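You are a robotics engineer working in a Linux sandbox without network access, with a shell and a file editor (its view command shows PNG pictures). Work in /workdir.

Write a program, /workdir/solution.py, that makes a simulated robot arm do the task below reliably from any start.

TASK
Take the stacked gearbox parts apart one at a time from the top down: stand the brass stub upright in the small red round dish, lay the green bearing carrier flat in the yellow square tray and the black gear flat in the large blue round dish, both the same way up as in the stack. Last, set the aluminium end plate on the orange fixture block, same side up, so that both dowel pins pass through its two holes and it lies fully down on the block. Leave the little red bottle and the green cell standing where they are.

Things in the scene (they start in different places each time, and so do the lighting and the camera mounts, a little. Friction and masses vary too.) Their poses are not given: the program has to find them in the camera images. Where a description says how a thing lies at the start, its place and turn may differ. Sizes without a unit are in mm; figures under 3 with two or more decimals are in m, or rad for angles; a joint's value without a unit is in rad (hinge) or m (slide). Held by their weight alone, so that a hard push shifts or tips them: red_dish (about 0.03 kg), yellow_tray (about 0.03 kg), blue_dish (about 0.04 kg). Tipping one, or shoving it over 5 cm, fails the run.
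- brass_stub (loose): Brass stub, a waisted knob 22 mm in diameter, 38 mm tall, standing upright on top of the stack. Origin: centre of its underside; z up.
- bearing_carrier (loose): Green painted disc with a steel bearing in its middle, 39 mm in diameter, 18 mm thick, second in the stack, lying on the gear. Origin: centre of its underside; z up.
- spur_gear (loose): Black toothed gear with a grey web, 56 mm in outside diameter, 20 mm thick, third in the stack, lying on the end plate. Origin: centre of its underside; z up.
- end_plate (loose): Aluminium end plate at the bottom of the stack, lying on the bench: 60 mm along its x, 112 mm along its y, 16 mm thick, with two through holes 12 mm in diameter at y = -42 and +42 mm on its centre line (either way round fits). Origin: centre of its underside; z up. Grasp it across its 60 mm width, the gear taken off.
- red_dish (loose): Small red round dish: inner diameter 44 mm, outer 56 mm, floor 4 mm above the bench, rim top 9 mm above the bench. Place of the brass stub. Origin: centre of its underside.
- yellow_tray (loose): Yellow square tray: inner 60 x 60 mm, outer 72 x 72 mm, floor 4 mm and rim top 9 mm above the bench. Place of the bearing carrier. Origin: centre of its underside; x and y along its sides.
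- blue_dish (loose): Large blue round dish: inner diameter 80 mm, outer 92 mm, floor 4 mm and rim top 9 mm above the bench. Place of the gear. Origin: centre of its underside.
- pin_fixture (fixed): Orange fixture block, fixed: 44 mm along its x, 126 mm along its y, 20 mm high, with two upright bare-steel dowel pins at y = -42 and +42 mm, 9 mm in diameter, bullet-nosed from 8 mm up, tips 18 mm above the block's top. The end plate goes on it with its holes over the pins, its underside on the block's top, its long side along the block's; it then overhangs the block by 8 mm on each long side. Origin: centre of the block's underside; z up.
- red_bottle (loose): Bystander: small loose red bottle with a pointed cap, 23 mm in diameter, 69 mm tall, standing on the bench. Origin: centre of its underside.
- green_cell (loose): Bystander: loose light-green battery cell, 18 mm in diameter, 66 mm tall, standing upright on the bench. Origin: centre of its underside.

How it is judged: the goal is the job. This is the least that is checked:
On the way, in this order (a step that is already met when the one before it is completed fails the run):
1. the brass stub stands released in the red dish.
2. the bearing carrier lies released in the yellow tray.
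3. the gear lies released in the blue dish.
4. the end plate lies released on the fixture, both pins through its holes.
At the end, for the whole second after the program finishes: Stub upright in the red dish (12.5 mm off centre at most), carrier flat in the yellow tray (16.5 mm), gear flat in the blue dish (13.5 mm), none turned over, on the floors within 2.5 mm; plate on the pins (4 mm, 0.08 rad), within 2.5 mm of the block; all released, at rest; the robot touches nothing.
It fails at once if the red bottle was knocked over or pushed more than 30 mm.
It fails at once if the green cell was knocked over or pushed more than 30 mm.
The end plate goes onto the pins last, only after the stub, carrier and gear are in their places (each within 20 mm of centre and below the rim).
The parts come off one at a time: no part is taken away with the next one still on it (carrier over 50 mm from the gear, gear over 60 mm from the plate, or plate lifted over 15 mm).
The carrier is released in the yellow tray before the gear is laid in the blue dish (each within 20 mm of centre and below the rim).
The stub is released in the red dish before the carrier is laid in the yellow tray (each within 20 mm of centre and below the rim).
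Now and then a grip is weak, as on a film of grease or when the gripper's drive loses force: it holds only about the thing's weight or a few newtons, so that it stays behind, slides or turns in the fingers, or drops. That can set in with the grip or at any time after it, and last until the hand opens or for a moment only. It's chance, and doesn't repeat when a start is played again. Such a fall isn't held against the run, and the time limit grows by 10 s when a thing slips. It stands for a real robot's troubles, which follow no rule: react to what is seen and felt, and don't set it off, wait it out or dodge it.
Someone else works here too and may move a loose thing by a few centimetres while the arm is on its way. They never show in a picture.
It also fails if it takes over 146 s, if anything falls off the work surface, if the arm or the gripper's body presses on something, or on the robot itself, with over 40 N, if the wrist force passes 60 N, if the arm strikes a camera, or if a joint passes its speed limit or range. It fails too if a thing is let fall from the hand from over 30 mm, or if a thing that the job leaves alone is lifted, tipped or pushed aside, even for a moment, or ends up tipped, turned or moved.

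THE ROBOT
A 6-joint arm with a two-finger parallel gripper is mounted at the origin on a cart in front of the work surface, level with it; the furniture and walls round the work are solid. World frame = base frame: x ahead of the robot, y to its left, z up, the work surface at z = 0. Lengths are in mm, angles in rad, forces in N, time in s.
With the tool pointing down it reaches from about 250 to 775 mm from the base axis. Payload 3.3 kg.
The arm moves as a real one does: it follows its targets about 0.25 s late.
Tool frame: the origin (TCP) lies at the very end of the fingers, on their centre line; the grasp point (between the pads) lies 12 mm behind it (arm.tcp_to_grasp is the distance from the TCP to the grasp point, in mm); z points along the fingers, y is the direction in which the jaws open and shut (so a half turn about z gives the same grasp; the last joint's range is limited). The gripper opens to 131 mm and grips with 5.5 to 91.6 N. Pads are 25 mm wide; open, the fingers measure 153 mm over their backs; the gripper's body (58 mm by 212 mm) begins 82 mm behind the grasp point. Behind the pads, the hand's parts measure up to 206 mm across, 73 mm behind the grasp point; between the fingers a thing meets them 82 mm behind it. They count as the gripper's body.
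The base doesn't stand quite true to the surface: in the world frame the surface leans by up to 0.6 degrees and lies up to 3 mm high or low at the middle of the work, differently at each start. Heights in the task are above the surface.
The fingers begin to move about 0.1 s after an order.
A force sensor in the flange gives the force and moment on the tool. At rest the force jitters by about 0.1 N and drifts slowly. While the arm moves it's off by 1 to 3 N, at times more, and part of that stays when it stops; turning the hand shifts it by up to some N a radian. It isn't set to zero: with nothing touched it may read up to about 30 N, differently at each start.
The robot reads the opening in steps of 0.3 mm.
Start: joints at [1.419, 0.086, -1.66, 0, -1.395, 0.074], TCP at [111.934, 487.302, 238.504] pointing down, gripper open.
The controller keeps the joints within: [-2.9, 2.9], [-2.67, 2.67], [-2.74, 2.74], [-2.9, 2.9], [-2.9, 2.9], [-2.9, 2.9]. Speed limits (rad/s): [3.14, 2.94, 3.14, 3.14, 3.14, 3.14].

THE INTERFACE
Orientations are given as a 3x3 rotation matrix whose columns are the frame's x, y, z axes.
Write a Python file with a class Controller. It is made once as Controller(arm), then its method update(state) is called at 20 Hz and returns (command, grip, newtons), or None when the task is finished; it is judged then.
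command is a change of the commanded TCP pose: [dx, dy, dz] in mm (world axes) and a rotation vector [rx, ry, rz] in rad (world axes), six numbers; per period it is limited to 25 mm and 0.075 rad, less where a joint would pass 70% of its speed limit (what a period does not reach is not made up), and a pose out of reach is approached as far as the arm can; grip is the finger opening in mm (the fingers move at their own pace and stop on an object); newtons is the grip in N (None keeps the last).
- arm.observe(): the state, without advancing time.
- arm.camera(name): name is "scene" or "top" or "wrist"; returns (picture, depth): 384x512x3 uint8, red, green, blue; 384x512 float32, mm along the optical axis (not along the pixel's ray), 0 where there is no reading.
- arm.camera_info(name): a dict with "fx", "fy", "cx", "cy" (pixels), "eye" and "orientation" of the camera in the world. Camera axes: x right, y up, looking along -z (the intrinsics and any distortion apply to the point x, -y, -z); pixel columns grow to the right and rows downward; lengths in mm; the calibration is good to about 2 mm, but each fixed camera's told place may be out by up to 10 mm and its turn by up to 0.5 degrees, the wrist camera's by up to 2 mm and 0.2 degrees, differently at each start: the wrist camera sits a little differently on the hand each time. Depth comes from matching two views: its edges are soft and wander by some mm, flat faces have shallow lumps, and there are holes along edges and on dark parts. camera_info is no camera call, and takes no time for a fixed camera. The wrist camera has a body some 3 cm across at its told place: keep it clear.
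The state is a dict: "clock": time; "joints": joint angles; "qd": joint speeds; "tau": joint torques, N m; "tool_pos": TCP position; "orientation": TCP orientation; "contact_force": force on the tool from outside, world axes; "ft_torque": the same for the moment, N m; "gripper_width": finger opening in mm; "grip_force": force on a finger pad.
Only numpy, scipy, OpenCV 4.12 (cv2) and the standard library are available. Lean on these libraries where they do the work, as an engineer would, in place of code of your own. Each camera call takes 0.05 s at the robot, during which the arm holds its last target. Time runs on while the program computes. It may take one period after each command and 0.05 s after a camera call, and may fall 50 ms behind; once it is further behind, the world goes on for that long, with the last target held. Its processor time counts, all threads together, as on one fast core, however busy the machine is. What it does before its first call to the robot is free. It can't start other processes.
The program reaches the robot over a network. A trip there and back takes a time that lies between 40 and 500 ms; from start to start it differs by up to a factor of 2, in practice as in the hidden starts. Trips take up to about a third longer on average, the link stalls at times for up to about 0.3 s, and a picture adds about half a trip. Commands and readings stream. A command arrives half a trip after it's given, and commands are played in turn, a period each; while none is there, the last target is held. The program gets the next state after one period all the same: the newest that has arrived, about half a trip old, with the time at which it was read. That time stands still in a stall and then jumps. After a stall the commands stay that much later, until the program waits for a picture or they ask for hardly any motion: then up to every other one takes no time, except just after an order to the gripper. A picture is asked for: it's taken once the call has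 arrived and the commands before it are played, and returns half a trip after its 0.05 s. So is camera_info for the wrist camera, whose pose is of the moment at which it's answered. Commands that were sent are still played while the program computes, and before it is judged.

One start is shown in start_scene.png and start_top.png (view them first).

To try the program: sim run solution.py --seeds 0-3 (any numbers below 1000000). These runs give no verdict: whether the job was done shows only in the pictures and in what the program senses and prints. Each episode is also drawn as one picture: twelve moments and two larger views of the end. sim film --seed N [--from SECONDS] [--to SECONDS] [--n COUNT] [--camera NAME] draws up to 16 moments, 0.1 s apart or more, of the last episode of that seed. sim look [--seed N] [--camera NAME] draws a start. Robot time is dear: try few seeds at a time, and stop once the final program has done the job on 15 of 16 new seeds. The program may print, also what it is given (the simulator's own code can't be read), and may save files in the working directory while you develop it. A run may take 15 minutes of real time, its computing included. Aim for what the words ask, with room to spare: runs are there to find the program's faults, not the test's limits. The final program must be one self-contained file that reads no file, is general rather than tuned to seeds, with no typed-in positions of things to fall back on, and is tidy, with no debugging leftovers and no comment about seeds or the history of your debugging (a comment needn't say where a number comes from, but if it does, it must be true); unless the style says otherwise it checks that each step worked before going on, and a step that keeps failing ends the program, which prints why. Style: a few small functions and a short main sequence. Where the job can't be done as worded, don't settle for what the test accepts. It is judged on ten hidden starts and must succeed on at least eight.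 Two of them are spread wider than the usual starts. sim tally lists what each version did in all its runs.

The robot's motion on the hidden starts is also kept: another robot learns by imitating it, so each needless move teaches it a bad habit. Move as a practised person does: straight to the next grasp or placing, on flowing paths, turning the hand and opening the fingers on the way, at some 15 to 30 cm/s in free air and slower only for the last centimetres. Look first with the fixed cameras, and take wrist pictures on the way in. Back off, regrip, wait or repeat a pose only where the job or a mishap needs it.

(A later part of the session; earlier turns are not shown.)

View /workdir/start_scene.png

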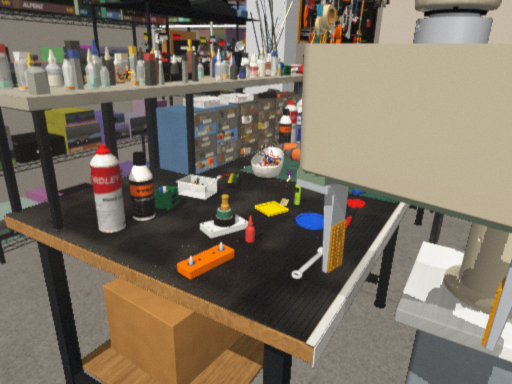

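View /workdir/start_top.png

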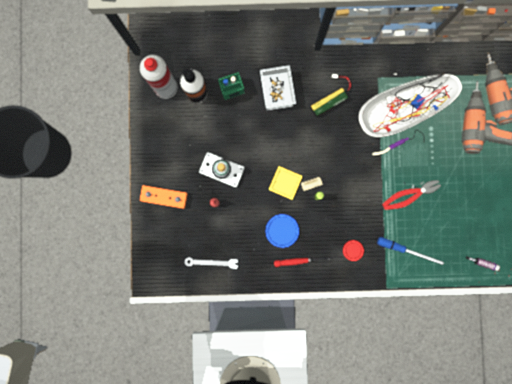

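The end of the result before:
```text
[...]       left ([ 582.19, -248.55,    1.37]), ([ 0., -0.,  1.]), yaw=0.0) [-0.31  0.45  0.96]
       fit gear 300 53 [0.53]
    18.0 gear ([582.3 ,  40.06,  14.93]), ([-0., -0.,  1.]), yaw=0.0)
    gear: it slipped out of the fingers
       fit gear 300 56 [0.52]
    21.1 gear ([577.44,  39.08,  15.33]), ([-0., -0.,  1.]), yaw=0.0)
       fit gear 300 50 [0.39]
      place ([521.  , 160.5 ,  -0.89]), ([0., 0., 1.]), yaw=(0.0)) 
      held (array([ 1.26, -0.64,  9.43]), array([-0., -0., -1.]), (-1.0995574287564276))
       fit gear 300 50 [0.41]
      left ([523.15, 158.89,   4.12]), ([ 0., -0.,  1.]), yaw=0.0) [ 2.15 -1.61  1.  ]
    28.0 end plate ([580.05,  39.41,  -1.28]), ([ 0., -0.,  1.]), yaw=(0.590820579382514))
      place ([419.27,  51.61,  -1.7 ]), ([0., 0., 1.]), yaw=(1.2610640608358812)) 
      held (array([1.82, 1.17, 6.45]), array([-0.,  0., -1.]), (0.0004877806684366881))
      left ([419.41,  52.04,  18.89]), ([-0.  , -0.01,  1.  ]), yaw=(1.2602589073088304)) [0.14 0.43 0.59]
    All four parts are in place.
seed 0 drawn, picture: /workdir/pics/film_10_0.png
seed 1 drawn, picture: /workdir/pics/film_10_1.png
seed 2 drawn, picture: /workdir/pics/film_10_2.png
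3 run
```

```bash
cd /workdir; cat > show.py <<'E'
import sys,pickle,glob,numpy as np,cv2
np.set_printoptions(precision=1,suppress=True,linewidth=200)
f=glob.glob('d/r_*%s*'%sys.argv[1])[0];log,P=pickle.load(open(f,'rb'))
if len(sys.argv)>3 and sys.argv[2]=='t':
    for st,p,g in log:
        if float(sys.argv[3])<=st['clock']<=float(sys.argv[4]): print('%.2f'%st['clock'],p,st['tool_pos'],st['contact_force']-log[0][0]['contact_force'],g,'%.1f %.1f qd %.3f'%(st['gripper_width'],st['grip_force'],abs(st['qd']).max()))
else:
    idx=[int(a) for a in sys.argv[2:]] or range(len(P))
    T=[cv2.putText(P[i][0][...,::-1].copy(),'%d t=%.1f'%(i,P[i][3]['clock']),(5,375),0,.7,(0,0,255),2) for i in idx]
    n=4 if len(T)>6 else min(3,len(T))
    while len(T)%n:T.append(T[0]*0)
    cv2.imwrite('m.png',np.vstack([np.hstack(T[k:k+n]) for k in range(0,len(T),n)]))
E
python3 show.py 677985570 t 9.3 13.2; python3 show.py 509949293 t 18.6 21;python3 show.py 588069273; cp m.png m1.png; python3 show.py 677985570
```

View /workdir/m.png

View /workdir/m1.png

View /workdir/pics/film_10_0.png

```text
9.32 [538.3 -24.5  98.    1.4   0. ] [496.5 -86.   74. ] [-0.8 -0.6  0.2] 55 54.9 0.0 qd 0.319
9.37 [546.2 -13.2  98.    1.4   0. ] [500.5 -80.8  80.7] [-0.9 -1.1  0.2] 55 54.9 0.0 qd 0.288
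9.42 [553.9  -2.2  98.    1.4   0. ] [505.8 -74.   86.7] [-0.8 -1.2  0.8] 55 54.9 0.0 qd 0.320
9.47 [560.9   7.8  98.    1.4   0. ] [512.2 -65.9  91.9] [-0.3 -1.3  0.5] 55 54.9 0.0 qd 0.350
9.52 [566.9  16.5  98.    1.4   0. ] [519.1 -56.9  95.6] [-1.2 -0.6  0.4] 55 54.9 0.0 qd 0.372
9.57 [571.8  23.5  98.    1.4   0. ] [526.2 -47.2  97.9] [-0.3 -0.6  0.7] 55 54.9 0.0 qd 0.388
9.62 [575.3  28.5  98.    1.4   0. ] [533.3 -37.   99.2] [ 0.8 -0.3  0.5] 55 54.9 0.0 qd 0.403
9.67 [577.6  31.8  98.    1.4   0. ] [540.4 -26.6  99.9] [-0.5 -0.8  0.8] 55 54.9 0.0 qd 0.412
9.72 [578.8  33.5  98.    1.4   0. ] [547.5 -16.5 100.2] [-0.7  0.  -0.6] 55 54.9 0.0 qd 0.407
9.77 [579.4  34.3  98.    1.4   0. ] [554.2  -6.8 100.4] [-0.8  0.8  0.3] 55 54.9 0.0 qd 0.387
9.82 [579.5  34.5  98.    1.4   0. ] [560.2   2.  100.5] [ 0.5  0.9 -0.4] 55 54.9 0.0 qd 0.349
9.87 [579.5  34.5  98.    1.4   0. ] [565.4   9.7 100.6] [-0.2  0.5 -0.6] 55 54.9 0.0 qd 0.298
9.92 [579.5  34.5  98.    1.4   0. ] [569.5  16.1 100.4] [ 0.2  0.9 -0. ] 55 54.9 0.0 qd 0.242
9.97 [579.5  34.5  98.    1.4   0. ] [572.6  21.2 100.1] [-0.9  0.5 -0.8] 55 54.9 0.0 qd 0.185
10.02 [579.5  34.5  98.    1.4   0. ] [574.7  25.1  99.7] [-0.7  0.9 -0.6] 55 54.9 0.0 qd 0.133
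10.07 [579.5  34.5  98.    1.4   0. ] [576.2  28.   99.3] [ 0.2  0.5 -0.3] 55 54.9 0.0 qd 0.091
10.12 [579.5  34.5  98.    1.4   0. ] [577.1  30.   99. ] [ 0.6  0.4 -0.2] 55 54.9 0.0 qd 0.063
10.17 [579.5  34.5  98.    1.4   0. ] [577.7  31.3  98.9] [-0.3  0.5 -0.2] 55 54.9 0.0 qd 0.042
10.43 [579.4  34.6  97.7   1.4   0. ] [579.2  34.   98.7] [ 0.  -0.2  0. ] 55 54.9 0.0 qd 0.008
10.47 [579.1  34.9  96.3   1.4   0. ] [579.3  34.2  98.7] [-0.2 -0.2 -0. ] 55 54.9 0.0 qd 0.006
10.53 [578.4  35.6  93.1   1.4   0. ] [579.4  34.4  98.6] [-0.4 -0.  -0.2] 55 54.9 0.0 qd 0.005
10.57 [577.4  36.5  87.7   1.4   0. ] [579.4  34.5  98.5] [-0.6 -0.1 -0.1] 55 54.9 0.0 qd 0.003
10.62 [576.4  37.6  80.5   1.4   0. ] [579.4  34.6  98.5] [-0.4 -0.1  0.2] 55 54.9 0.0 qd 0.005
10.68 [575.6  38.4  72.7   1.4   0. ] [579.3  34.7  98.3] [-0.3 -0.1  0.2] 55 54.9 0.0 qd 0.008
10.72 [575.1  38.8  65.6   1.4   0. ] [579.2  34.9  98. ] [-0.4 -0.5  0.3] 55 54.9 0.0 qd 0.013
10.78 [575.   39.   59.8   1.4   0. ] [579.3  35.3  97.4] [-0.9 -0.3  1.3] 55 54.9 0.0 qd 0.073
10.82 [575.   39.   55.6   1.4   0. ] [580.1  36.   95.3] [-0.1 -0.7  1.5] 55 54.9 0.0 qd 0.189
10.88 [575.   39.   52.4   1.4   0. ] [580.2  36.8  91.3] [-0.1 -0.   1.1] 55 54.9 0.0 qd 0.220
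10.93 [575.   39.   50.2   1.4   0. ] [579.1  37.4  85.6] [-0.2 -0.4  0. ] 55 54.9 0.0 qd 0.230
10.97 [575.   39.   48.6   1.4   0. ] [577.7  37.9  79. ] [-0.1 -0.4  0.2] 55 54.9 0.0 qd 0.232
11.03 [575.   39.   47.7   1.4   0. ] [576.3  38.3  72.5] [-0.4 -0.2  0.2] 55 54.9 0.0 qd 0.216
11.07 [575.   39.   47.3   1.4   0. ] [575.4  38.6  66.7] [-0.9  0.3 -1.3] 55 54.9 0.0 qd 0.196
11.12 [575.   39.   47.2   1.4   0. ] [574.9  38.8  61.8] [-0.6 -0.1 -0.4] 55 54.9 0.0 qd 0.166
11.18 [575.   39.   47.2   1.4   0. ] [574.7  38.9  57.9] [-1.   0.1 -0.8] 0 54.9 0.0 qd 0.140
11.22 [575.   39.   47.2   1.4   0. ] [574.7  39.   54.9] [-0.2  0.2 -0.3] 0 54.9 0.0 qd 0.110
11.28 [575.   39.   47.2   1.4   0. ] [574.8  39.1  52.7] [-1.2  0.1 -0.4] 0 54.9 0.0 qd 0.082
11.32 [575.   39.   47.2   1.4   0. ] [574.9  39.1  51.2] [-0.9 -0.1 -0.5] 0 54.9 0.0 qd 0.061
11.38 [575.   39.   47.2   1.4   0. ] [575.   39.2  50.2] [-0.6 -0.2 -0.3] 0 51.1 0.0 qd 0.044
11.43 [575.   39.   47.2   1.4   0. ] [575.1  39.2  49.5] [-0.1 -0.  -0.3] 0 42.2 0.0 qd 0.030
11.47 [575.   39.   47.2   1.4   0. ] [575.2  39.2  49.3] [-1.7  0.2  8.4] 0 38.4 15.0 qd 0.001
11.53 [575.   39.   47.3   1.4   0. ] [575.2  39.2  49.3] [-2.3 -0.1  8.2] 0 38.4 15.0 qd 0.007
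11.57 [575.   39.   47.6   1.4   0. ] [575.4  39.2  49.3] [-2.2 -0.1  8.3] 0 38.4 15.0 qd 0.012
11.62 [575.   39.   48.5   1.4   0. ] [575.5  39.3  49.3] [-2.4 -0.   8.6] 0 38.4 15.0 qd 0.005
11.68 [575.   39.   50.5   1.4   0. ] [575.7  39.3  49. ] [-0.5 -0.3  1.2] 0 38.6 7.5 qd 0.023
11.72 [574.9  39.   54.1   1.4   0. ] [575.6  39.3  48.5] [0.2 0.1 0.8] 0 38.6 6.6 qd 0.009
11.78 [574.7  39.3  59.5   1.4   0. ] [575.4  39.3  48.2] [0.3 0.1 0.6] 0 38.6 6.5 qd 0.005
11.82 [574.1  40.1  66.3   1.4   0. ] [575.4  39.2  48.2] [0.4 0.1 0.5] 0 38.6 6.5 qd 0.001
11.88 [572.7  42.   73.9   1.4   0. ] [575.4  39.2  48.2] [ 0.1 -0.   0.2] 0 38.6 6.5 qd 0.001
11.93 [570.1  45.4  81.3   1.4   0. ] [575.4  39.2  48.2] [-0.2  0.   0.3] 0 38.6 6.5 qd 0.002
11.97 [566.3  50.6  87.7   1.4   0. ] [574.6  39.2  48.3] [ 0.7 -0.6 -1.8] 0 38.6 6.5 qd 0.107
12.03 [561.   57.6  92.6   1.4   0. ] [572.6  39.2  49.8] [-0.1 -0.8 -2.4] 0 38.6 6.5 qd 0.175
12.07 [554.6  66.3  95.7   1.4   0. ] [570.8  39.5  53.2] [-0.2  0.1 -2.2] 0 38.4 6.5 qd 0.199
12.12 [547.1  76.2  97.3   1.4   0. ] [570.1  40.6  58.8] [ 0.3 -0.8 -1.6] 0 25.6 0.0 qd 0.203
12.18 [547.1  76.2  97.3   1.4   0. ] [569.8  42.6  65.8] [ 0.1 -0.9 -1.5] 55 9.0 0.0 qd 0.244
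12.22 [547.2  76.1  97.3   1.4   0. ] [569.   45.8  73.4] [-0.5 -0.7 -0.8] 55 3.3 0.0 qd 0.275
12.28 [547.6  75.5  97.3   1.4   0. ] [568.2  50.6  81.3] [ 0.3 -0.3  0.4] 55 1.1 0.0 qd 0.296
12.32 [548.6  74.1  97.4   1.4   0. ] [566.1  56.7  88. ] [0.3 0.7 1.1] 55 0.5 0.0 qd 0.295
12.38 [550.4  71.4  97.5   1.4   0. ] [562.1  62.6  92.5] [-0.3  0.8  0.5] 55 4.4 0.0 qd 0.250
12.43 [553.1  67.4  97.6   1.4   0. ] [557.8  67.2  95.1] [-0.5  1.3  0.1] 55 13.3 0.0 qd 0.179
12.47 [556.4  62.4  97.7   1.4   0. ] [554.4  70.4  96.4] [-0.9  1.   1. ] 55 23.9 0.0 qd 0.108
12.53 [560.   57.   97.8   1.4   0. ] [552.1  72.3  97. ] [-0.8  1.1 -0.2] 55 35.4 0.0 qd 0.053
12.57 [563.4  52.   97.9   1.4   0. ] [551.1  72.8  97.2] [-0.5  1.   0.2] 55 46.5 0.0 qd 0.028
12.62 [566.2  47.8  98.    1.4   0. ] [550.7  72.7  97.2] [ 0.1  0.6 -0.3] 55 52.0 0.0 qd 0.025
12.68 [568.2  45.   98.    1.4   0. ] [550.3  71.8  97.3] [-0.9  1.  -0.7] 55 53.9 0.0 qd 0.090
12.72 [569.2  43.4  98.    1.4   0. ] [551.2  69.5  97.7] [-1.2  1.2 -0.1] 55 54.7 0.0 qd 0.122
12.78 [569.7  42.7  98.    1.4   0. ] [553.6  66.1  98.3] [-0.8  1.1 -0.6] 55 54.9 0.0 qd 0.155
12.82 [569.8  42.6  98.    1.4   0. ] [556.9  62.   98.8] [-0.3  0.3  0. ] 55 54.9 0.0 qd 0.170
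12.88 [569.8  42.6  98.    1.4   0. ] [560.2  57.8  98.9] [-0.6  0.3  0.2] 55 54.9 0.0 qd 0.164
12.93 [569.8  42.6  98.    1.4   0. ] [563.   53.8  98.8] [ 0.2 -0.4 -0.3] 55 54.9 0.0 qd 0.142
12.97 [569.8  42.6  98.    1.4   0. ] [565.   50.5  98.5] [ 0.5 -0.4 -0. ] 55 54.9 0.0 qd 0.112
13.03 [569.8  42.6  98.    1.4   0. ] [566.5  47.9  98.2] [-0.1 -0.7 -0.2] 55 54.9 0.0 qd 0.081
13.07 [569.8  42.6  98.    1.4   0. ] [567.4  46.1  98. ] [ 0.4  0.3 -0.3] 55 54.9 0.0 qd 0.055
13.12 [569.8  42.6  98.    1.4   0. ] [568.1  44.9  98. ] [-0.4  0.1  0.1] 55 54.9 0.0 qd 0.038
18.62 [582.3  40.1  27.2   1.1   0. ] [585.   44.2  71.3] [-0.2 -0.8  0.5] 72 72.1 0.0 qd 0.284
18.68 [582.3  40.1  25.    1.1   0. ] [583.9  43.5  63.3] [-0.1 -0.9  0.5] 72 72.1 0.0 qd 0.281
18.73 [582.3  40.1  23.6   1.1   0. ] [583.2  42.8  55.6] [ 0.6 -0.1  0.1] 72 72.1 0.0 qd 0.266
18.77 [582.3  40.1  22.8   1.1   0. ] [582.7  42.2  48.6] [ 0.1  0.7 -0.4] 72 72.1 0.0 qd 0.237
18.82 [582.3  40.1  22.5   1.1   0. ] [582.3  41.7  42.6] [ 0.2 -0.2 -0.8] 72 72.1 0.0 qd 0.205
18.88 [582.3  40.1  22.4   1.1   0. ] [582.1  41.3  37.5] [-0.3 -0.4 -0.9] 72 72.1 0.0 qd 0.171
18.93 [582.3  40.1  22.4   1.1   0. ] [582.1  41.   33.5] [-0.  -0.3 -0.8] 0 72.1 0.0 qd 0.140
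18.98 [582.3  40.1  22.4   1.1   0. ] [582.1  40.8  30.5] [-0.2  0.2 -0.6] 0 72.1 0.0 qd 0.108
19.02 [582.3  40.1  22.4   1.1   0. ] [582.2  40.7  28.2] [-0.5 -0.6 -0.6] 0 72.1 0.0 qd 0.082
19.07 [582.3  40.1  22.4   1.1   0. ] [582.3  40.6  26.7] [-0.5 -0.7 -0.6] 0 72.1 0.0 qd 0.059
19.12 [582.3  40.1  22.4   1.1   0. ] [582.5  40.5  25.6] [-0.1 -0.5  0.1] 0 69.4 0.0 qd 0.043
19.18 [582.3  40.1  22.4   1.1   0. ] [582.6  40.4  24.9] [-0.6  0.1 -0.1] 0 60.9 0.0 qd 0.031
19.23 [582.3  40.1  22.4   1.1   0. ] [582.6  40.4  24.6] [-2.8  0.  10.1] 0 55.5 15.0 qd 0.005
19.27 [582.3  40.1  22.5   1.1   0. ] [582.6  40.4  24.6] [-2.8  0.5  9.8] 0 55.5 15.0 qd 0.000
19.32 [582.3  40.1  22.8   1.1   0. ] [582.6  40.4  24.6] [-3.3  1.1 10.3] 0 55.5 15.0 qd 0.004
19.38 [582.3  40.1  23.7   1.1   0. ] [582.8  40.4  24.6] [-2.5 -0.3  9.6] 0 55.5 15.0 qd 0.009
19.43 [582.3  40.1  25.7   1.1   0. ] [583.1  40.4  24.3] [-0.2 -0.4  0.9] 0 55.8 7.1 qd 0.027
19.48 [582.3  40.1  29.4   1.1   0. ] [583.1  40.4  23.9] [ 0.4 -0.4  0.5] 0 55.8 6.2 qd 0.011
19.52 [582.3  40.1  35.    1.1   0. ] [582.9  40.4  23.5] [ 0.3 -0.4  0.6] 0 55.8 6.1 qd 0.006
19.57 [582.3  40.1  42.8   1.1   0. ] [582.8  40.4  23.4] [-0.1 -0.   0.1] 0 55.8 6.1 qd 0.001
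19.62 [582.1  40.5  52.3   1.1   0. ] [582.8  40.4  23.4] [-0.4 -0.5 -0.1] 0 55.8 6.1 qd 0.001
19.68 [581.6  41.8  62.7   1.1   0. ] [582.8  40.4  23.4] [-0.3 -0.5  0.1] 0 55.8 6.1 qd 0.002
19.73 [580.5  44.3  72.8   1.1   0. ] [582.3  40.3  23.6] [ 0.6 -0.7 -1.3] 0 55.8 6.1 qd 0.091
19.77 [578.6  48.7  81.7   1.1   0. ] [580.4  40.   24.9] [ 0.7 -0.4 -1.5] 0 55.8 6.1 qd 0.182
19.82 [575.9  55.1  88.6   1.1   0. ] [578.5  39.8  28.3] [-0.4 -0.5 -2.3] 0 55.8 6.1 qd 0.229
19.88 [572.2  63.6  93.4   1.1   0. ] [578.   39.7  34.3] [-0.7 -0.2 -2.1] 0 55.2 5.9 qd 0.265
19.93 [567.8  73.9  96.1   1.1   0. ] [578.7  39.8  42.7] [-1.1 -0.5 -1.3] 0 32.9 0.0 qd 0.294
19.98 [567.8  73.9  96.1   1.1   0. ] [579.7  40.2  52.4] [-0.2 -2.1 -0.2] 72 12.5 0.0 qd 0.302
20.02 [567.8  73.8  96.2   1.1   0. ] [580.2  42.1  62.2] [ 0.2 -1.6  0.6] 72 4.4 0.0 qd 0.290
20.07 [568.   73.3  96.2   1.1   0. ] [579.7  45.7  71.2] [ 0.4 -2.   0.8] 72 1.6 0.0 qd 0.264
20.12 [568.5  71.9  96.4   1.1   0. ] [578.2  51.2  78.9] [-0.1 -1.2  0. ] 72 0.5 0.0 qd 0.242
20.18 [569.4  69.2  96.6   1.1   0. ] [576.5  57.3  85.4] [ 0.2 -0.2  0.1] 72 3.3 0.0 qd 0.211
20.23 [570.9  65.2  96.9   1.1   0. ] [575.3  62.7  90.3] [ 0.1  0.7 -0.1] 72 11.4 0.0 qd 0.170
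20.27 [572.6  60.2  97.2   1.1   0. ] [574.3  66.8  93.6] [-0.2  0.4  0.6] 72 22.0 0.0 qd 0.118
20.32 [574.5  54.9  97.5   1.1   0. ] [573.3  69.3  95.6] [ 0.2 -0.1  0.8] 72 33.5 0.0 qd 0.067
20.38 [576.3  49.8  97.7   1.1   0. ] [572.3  70.4  96.3] [ 0.1  0.1 -0.5] 72 44.9 0.0 qd 0.049
20.43 [577.8  45.6  97.9   1.1   0. ] [571.4  70.3  96.4] [-0.2 -0.8  0.2] 72 56.6 0.0 qd 0.042
20.48 [578.9  42.6  98.    1.1   0. ] [570.8  69.9  96.4] [ 0.3  0.5 -0. ] 72 66.4 0.0 qd 0.080
20.52 [579.4  41.   98.    1.1   0. ] [570.5  68.   96.4] [-0.4  0.5 -0.7] 72 69.9 0.0 qd 0.108
20.57 [579.7  40.4  98.    1.1   0. ] [570.4  64.7  96.5] [-0.8  0.3 -1.4] 72 71.3 0.0 qd 0.135
20.62 [579.7  40.2  98.    1.1   0. ] [571.3  60.5  97.2] [-1.1  0.1 -0.7] 72 71.8 0.0 qd 0.156
20.68 [579.7  40.2  98.    1.1   0. ] [573.1  56.2  98.2] [-0.4  0.2 -0.1] 72 71.8 0.0 qd 0.155
20.73 [579.7  40.2  98.    1.1   0. ] [575.1  52.2  98.8] [ 0.2 -0.3  0. ] 72 72.1 0.0 qd 0.139
20.77 [579.7  40.2  98.    1.1   0. ] [576.8  48.8  99.1] [ 0.2 -0.3  0.1] 72 72.1 0.0 qd 0.112
20.82 [579.7  40.2  98.    1.1   0. ] [577.8  46.1  99. ] [-0.8 -0.6  0.5] 72 72.1 0.0 qd 0.083
20.88 [579.7  40.2  98.    1.1   0. ] [578.4  44.2  98.7] [ 0.  -0.6 -0.1] 72 72.1 0.0 qd 0.057
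20.93 [579.7  40.2  98.    1.1   0. ] [578.7  42.9  98.5] [-0.3  0.1  0.2] 72 72.1 0.0 qd 0.038
```

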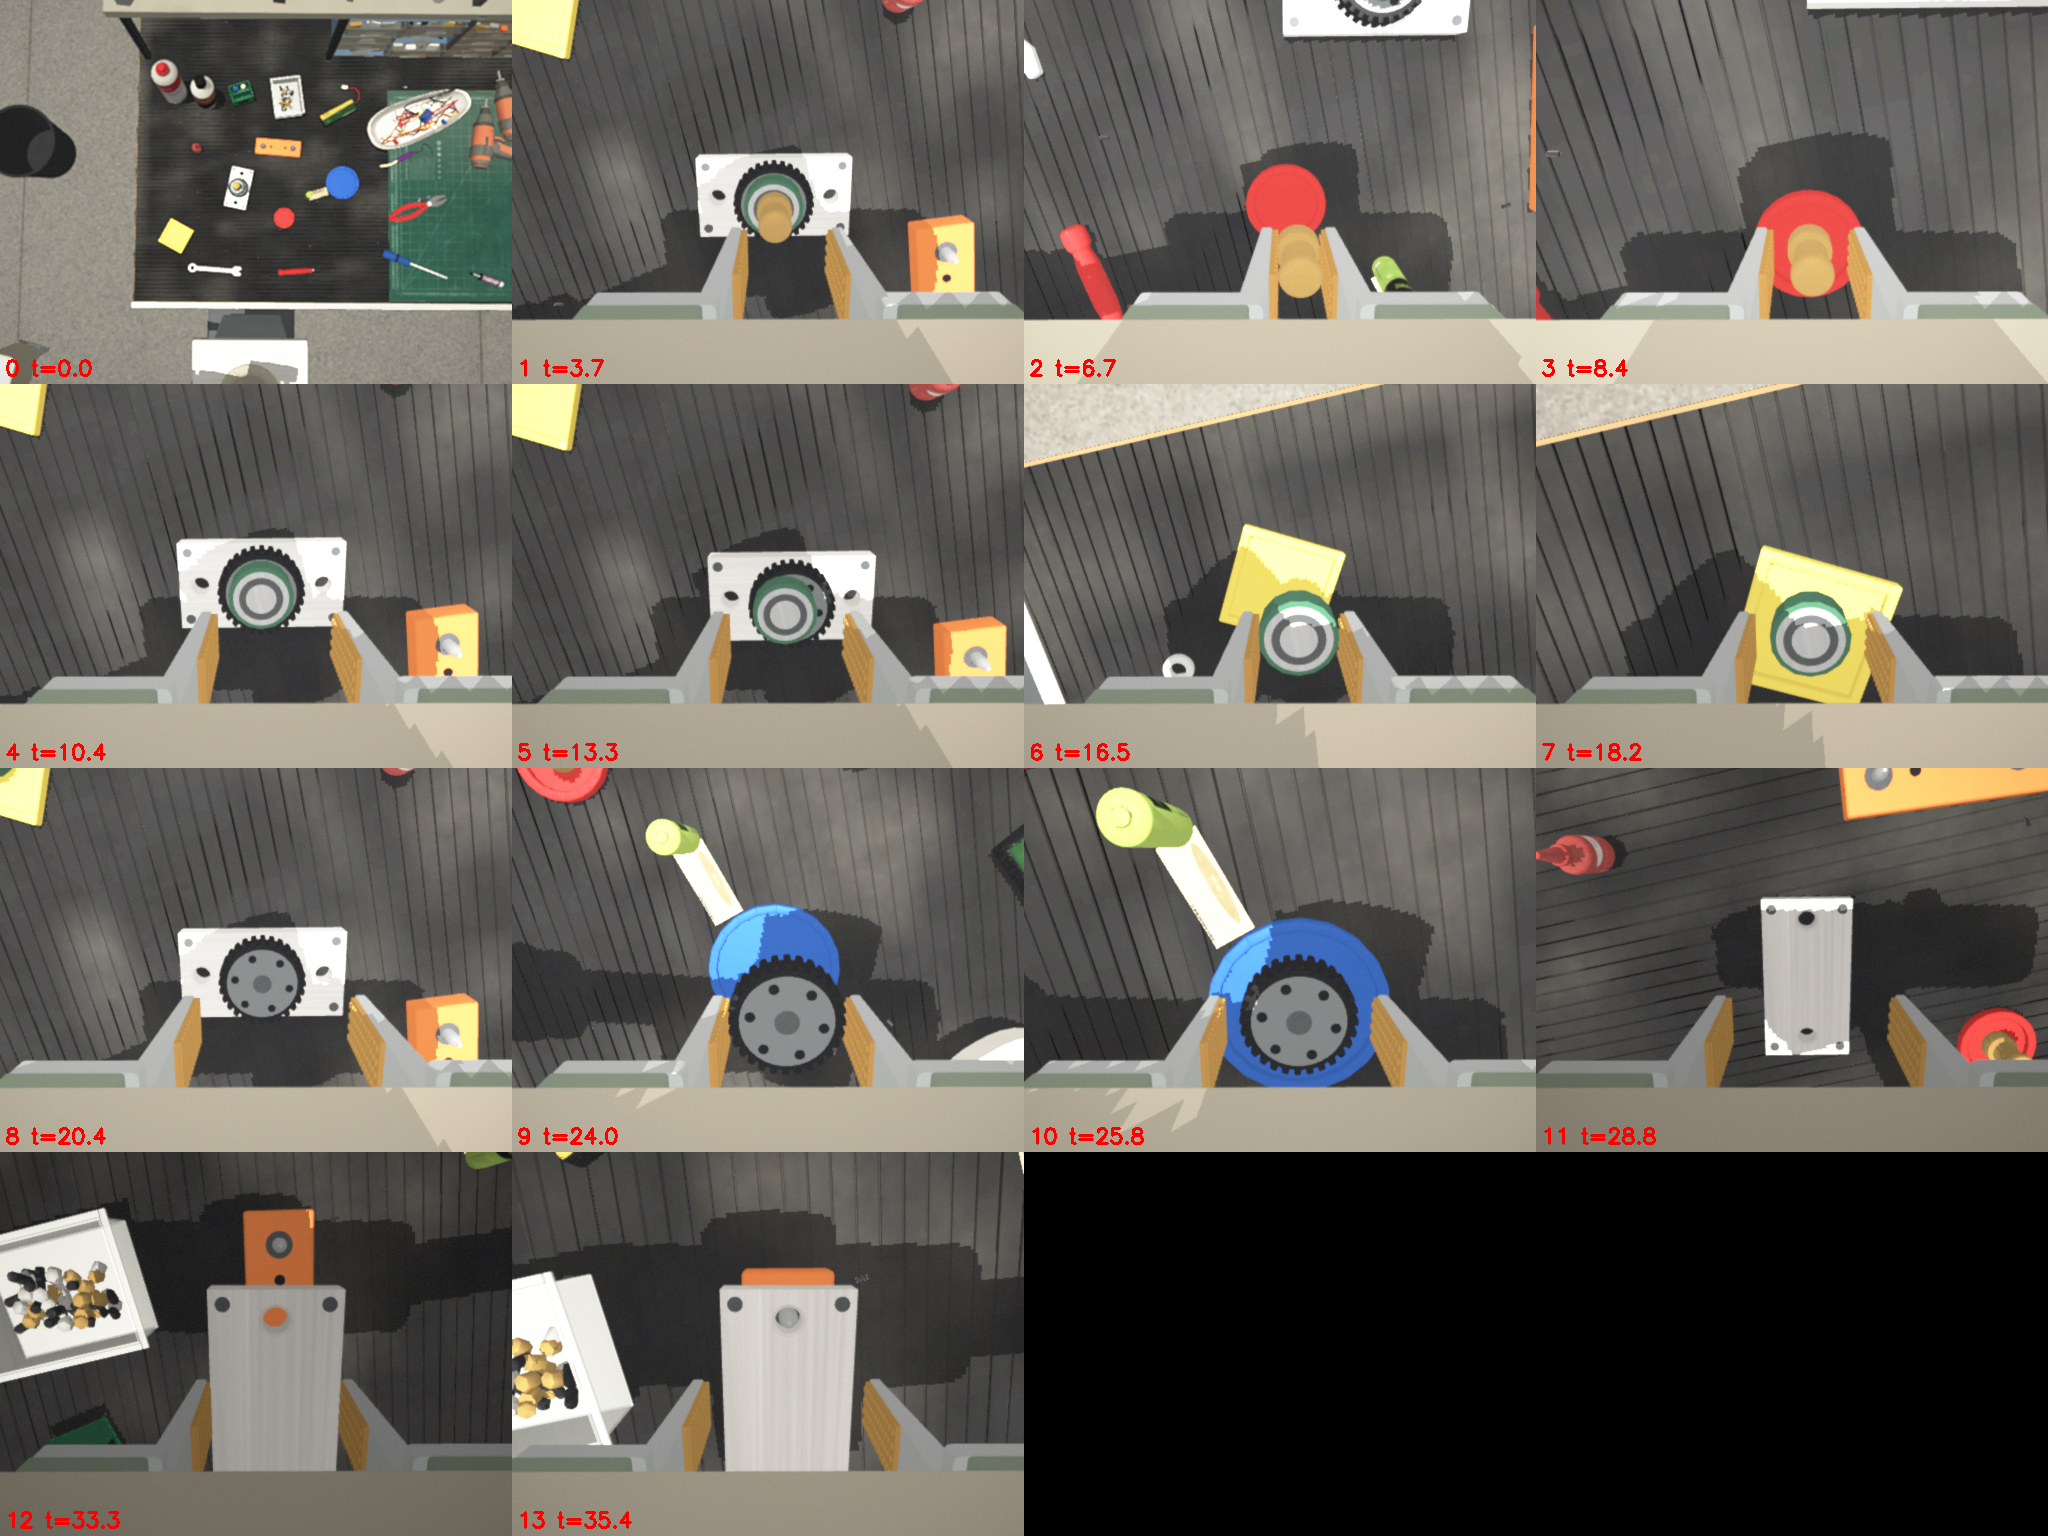

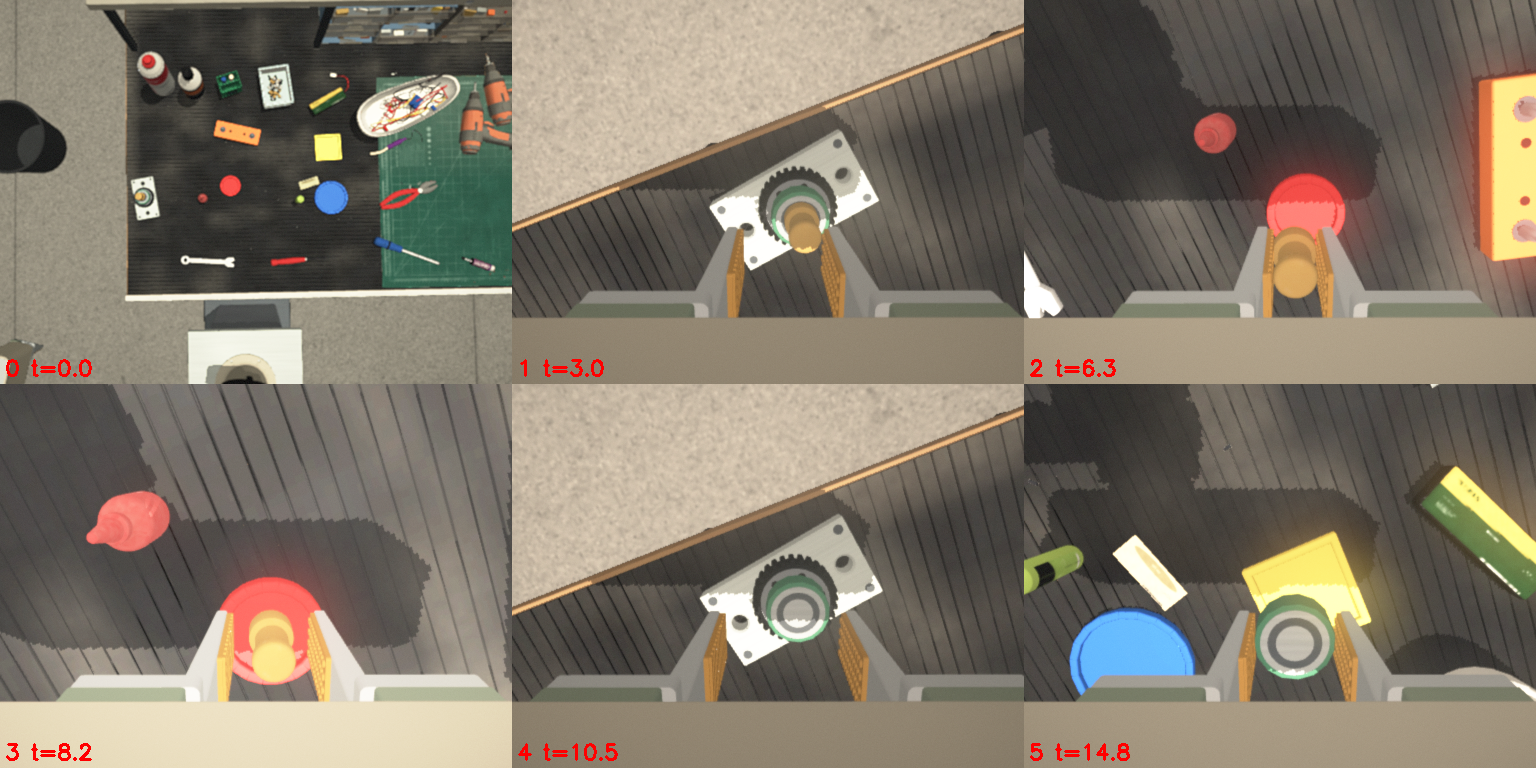

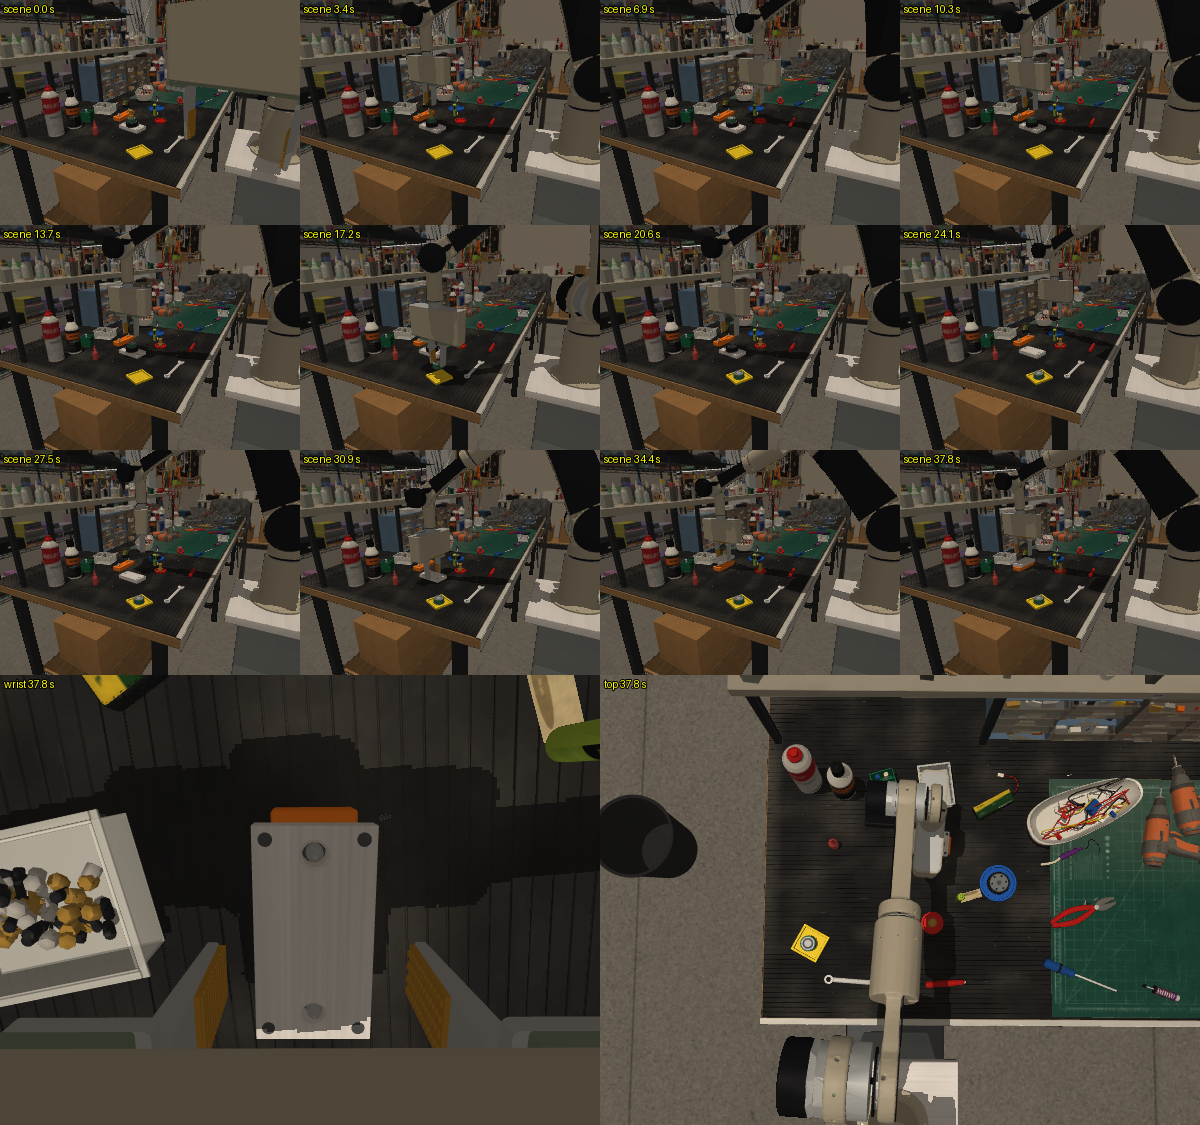

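```bash
cd /workdir; cat > fk.py <<'E'
import pickle,glob,numpy as np
np.set_printoptions(precision=2,suppress=True,linewidth=200)
Q=[];P=[]
for f in glob.glob('d/r_*'):
    log,_=pickle.load(open(f,'rb'))
    Q+=[s['joints'] for s,_,_ in log];P+=[s['tool_pos'] for s,_,_ in log]
    print(' '.join('%.0f'%s['grip_force'] for s,_,g in log[::2] if g==0))
Q=np.array(Q);P=np.array(P)
a=Q[:,1];b=Q[:,1]-Q[:,2];r=np.hypot(P[:,0],P[:,1])
A=np.c_[np.ones(len(a)),np.sin(a),np.cos(a),np.sin(b),np.cos(b)]
for y in (r,P[:,2]):
    k=np.linalg.lstsq(A,y,rcond=None)[0];print(k,(A@k-y).std())
print(Q[::150],P[::150])
E
python3 fk.py
```

```text
0 0 0 15 15 15 15 15 15 15 15 15 15 15 15 15 15 15 15 15 15 15 15 15 15 15 15 15 15 15 15 15 0 0 0 15 15 7 7 7 7 0 0 0 0 15 15 15 15 15 15 15 15 15 15 15 15 15 15 15 15 15 15 15 15 15 15 15 15 15 15 15 15 15 15 15 0 0 0 15 15 15 15 15 15 15 15 15 15 15 15 15 15 15 15 15 15 15 15 15 15 15 15 15 15 15 15 15 15 15 15 15 15 15 0 0 0 15 15 15 15 15 15 15 15 15 15 15 15 15 15 15 15 15 15 15 15 15 15 15 15 15 15 15 15 15 15 15 15 15 15 15 15 15 15 15 15 15 15 15 15 15
0 0 0 15 15 15 15 15 15 15 15 15 15 15 15 15 15 15 15 15 15 15 15 15 15 15 15 15 15 15 15 15 15 15 0 0 0 15 15 15 15 15 15 15 15 15 15 15 15 15 15 15 15 15 15 15 15 15 15 15 15 15 15 15 15 15 15
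0 0 0 15 15 15 15 15 15 15 15 15 15 15 15 15 15 15 15 15 15 15 15 15 15 15 15 15 15 15 15 0 0 0 15 15 15 15 15 15 15 15 15 15 15 15 15 15 15 15 15 15 15 15 15 15 15 15 15 15 15 15 15 15 15 15 15 15 0 0 0 15 15 7 6 6 6 6 0 0 0 2 15 15 15 15 15 15 15 15 15 15 15 15 15 15 15 15 15 15 15 15 15 15 15 15 15 15 15 15 15 0 0 0 15 15 15 15 15 15 15 15 15 15 15 15 15 15 15 15 15 15 15 15 15 15 15 15 15 15 15 15 15 15 15 15 15 15 15 15 15
[-33.54 392.78   7.32 499.01  -9.43] 1.1173447450289282
[-68.5   -0.12 391.29  -0.3  472.42] 0.02343108352735603
[[ 1.42  0.09 -1.66  0.   -1.4   0.07]
 [-0.11  0.32 -1.9   0.   -0.92 -1.48]
 [ 0.52  0.19 -1.86  0.   -1.09 -0.84]
 [-0.36  0.57 -1.4   0.   -1.17 -1.72]
 [ 0.    0.66 -1.22 -0.   -1.26  1.58]
 [ 0.54  0.46 -1.59  0.   -1.09 -0.67]
 [ 0.33  0.38 -1.61  0.   -1.14 -0.88]
 [-0.05  0.49 -1.47  0.   -1.18 -1.15]
 [-0.34  0.58 -1.48  0.   -1.08 -1.44]
 [ 0.13  0.48 -1.66  0.   -1.   -0.97]
 [ 0.14  0.07 -1.99  0.   -1.09 -1.  ]] [[ 111.86  487.08  238.07]
 [ 490.84  -92.8    16.  ]
 [ 446.44  211.06   98.45]
 [ 592.92 -259.31   77.66]
 [ 690.95  -35.93  100.48]
 [ 528.7   273.77   62.94]
 [ 560.41  152.3   100.95]
 [ 618.81  -65.84   98.78]
 [ 581.38 -247.02   32.66]
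 [ 578.04   39.32   24.94]
 [ 443.53   26.52  100.31]]
```

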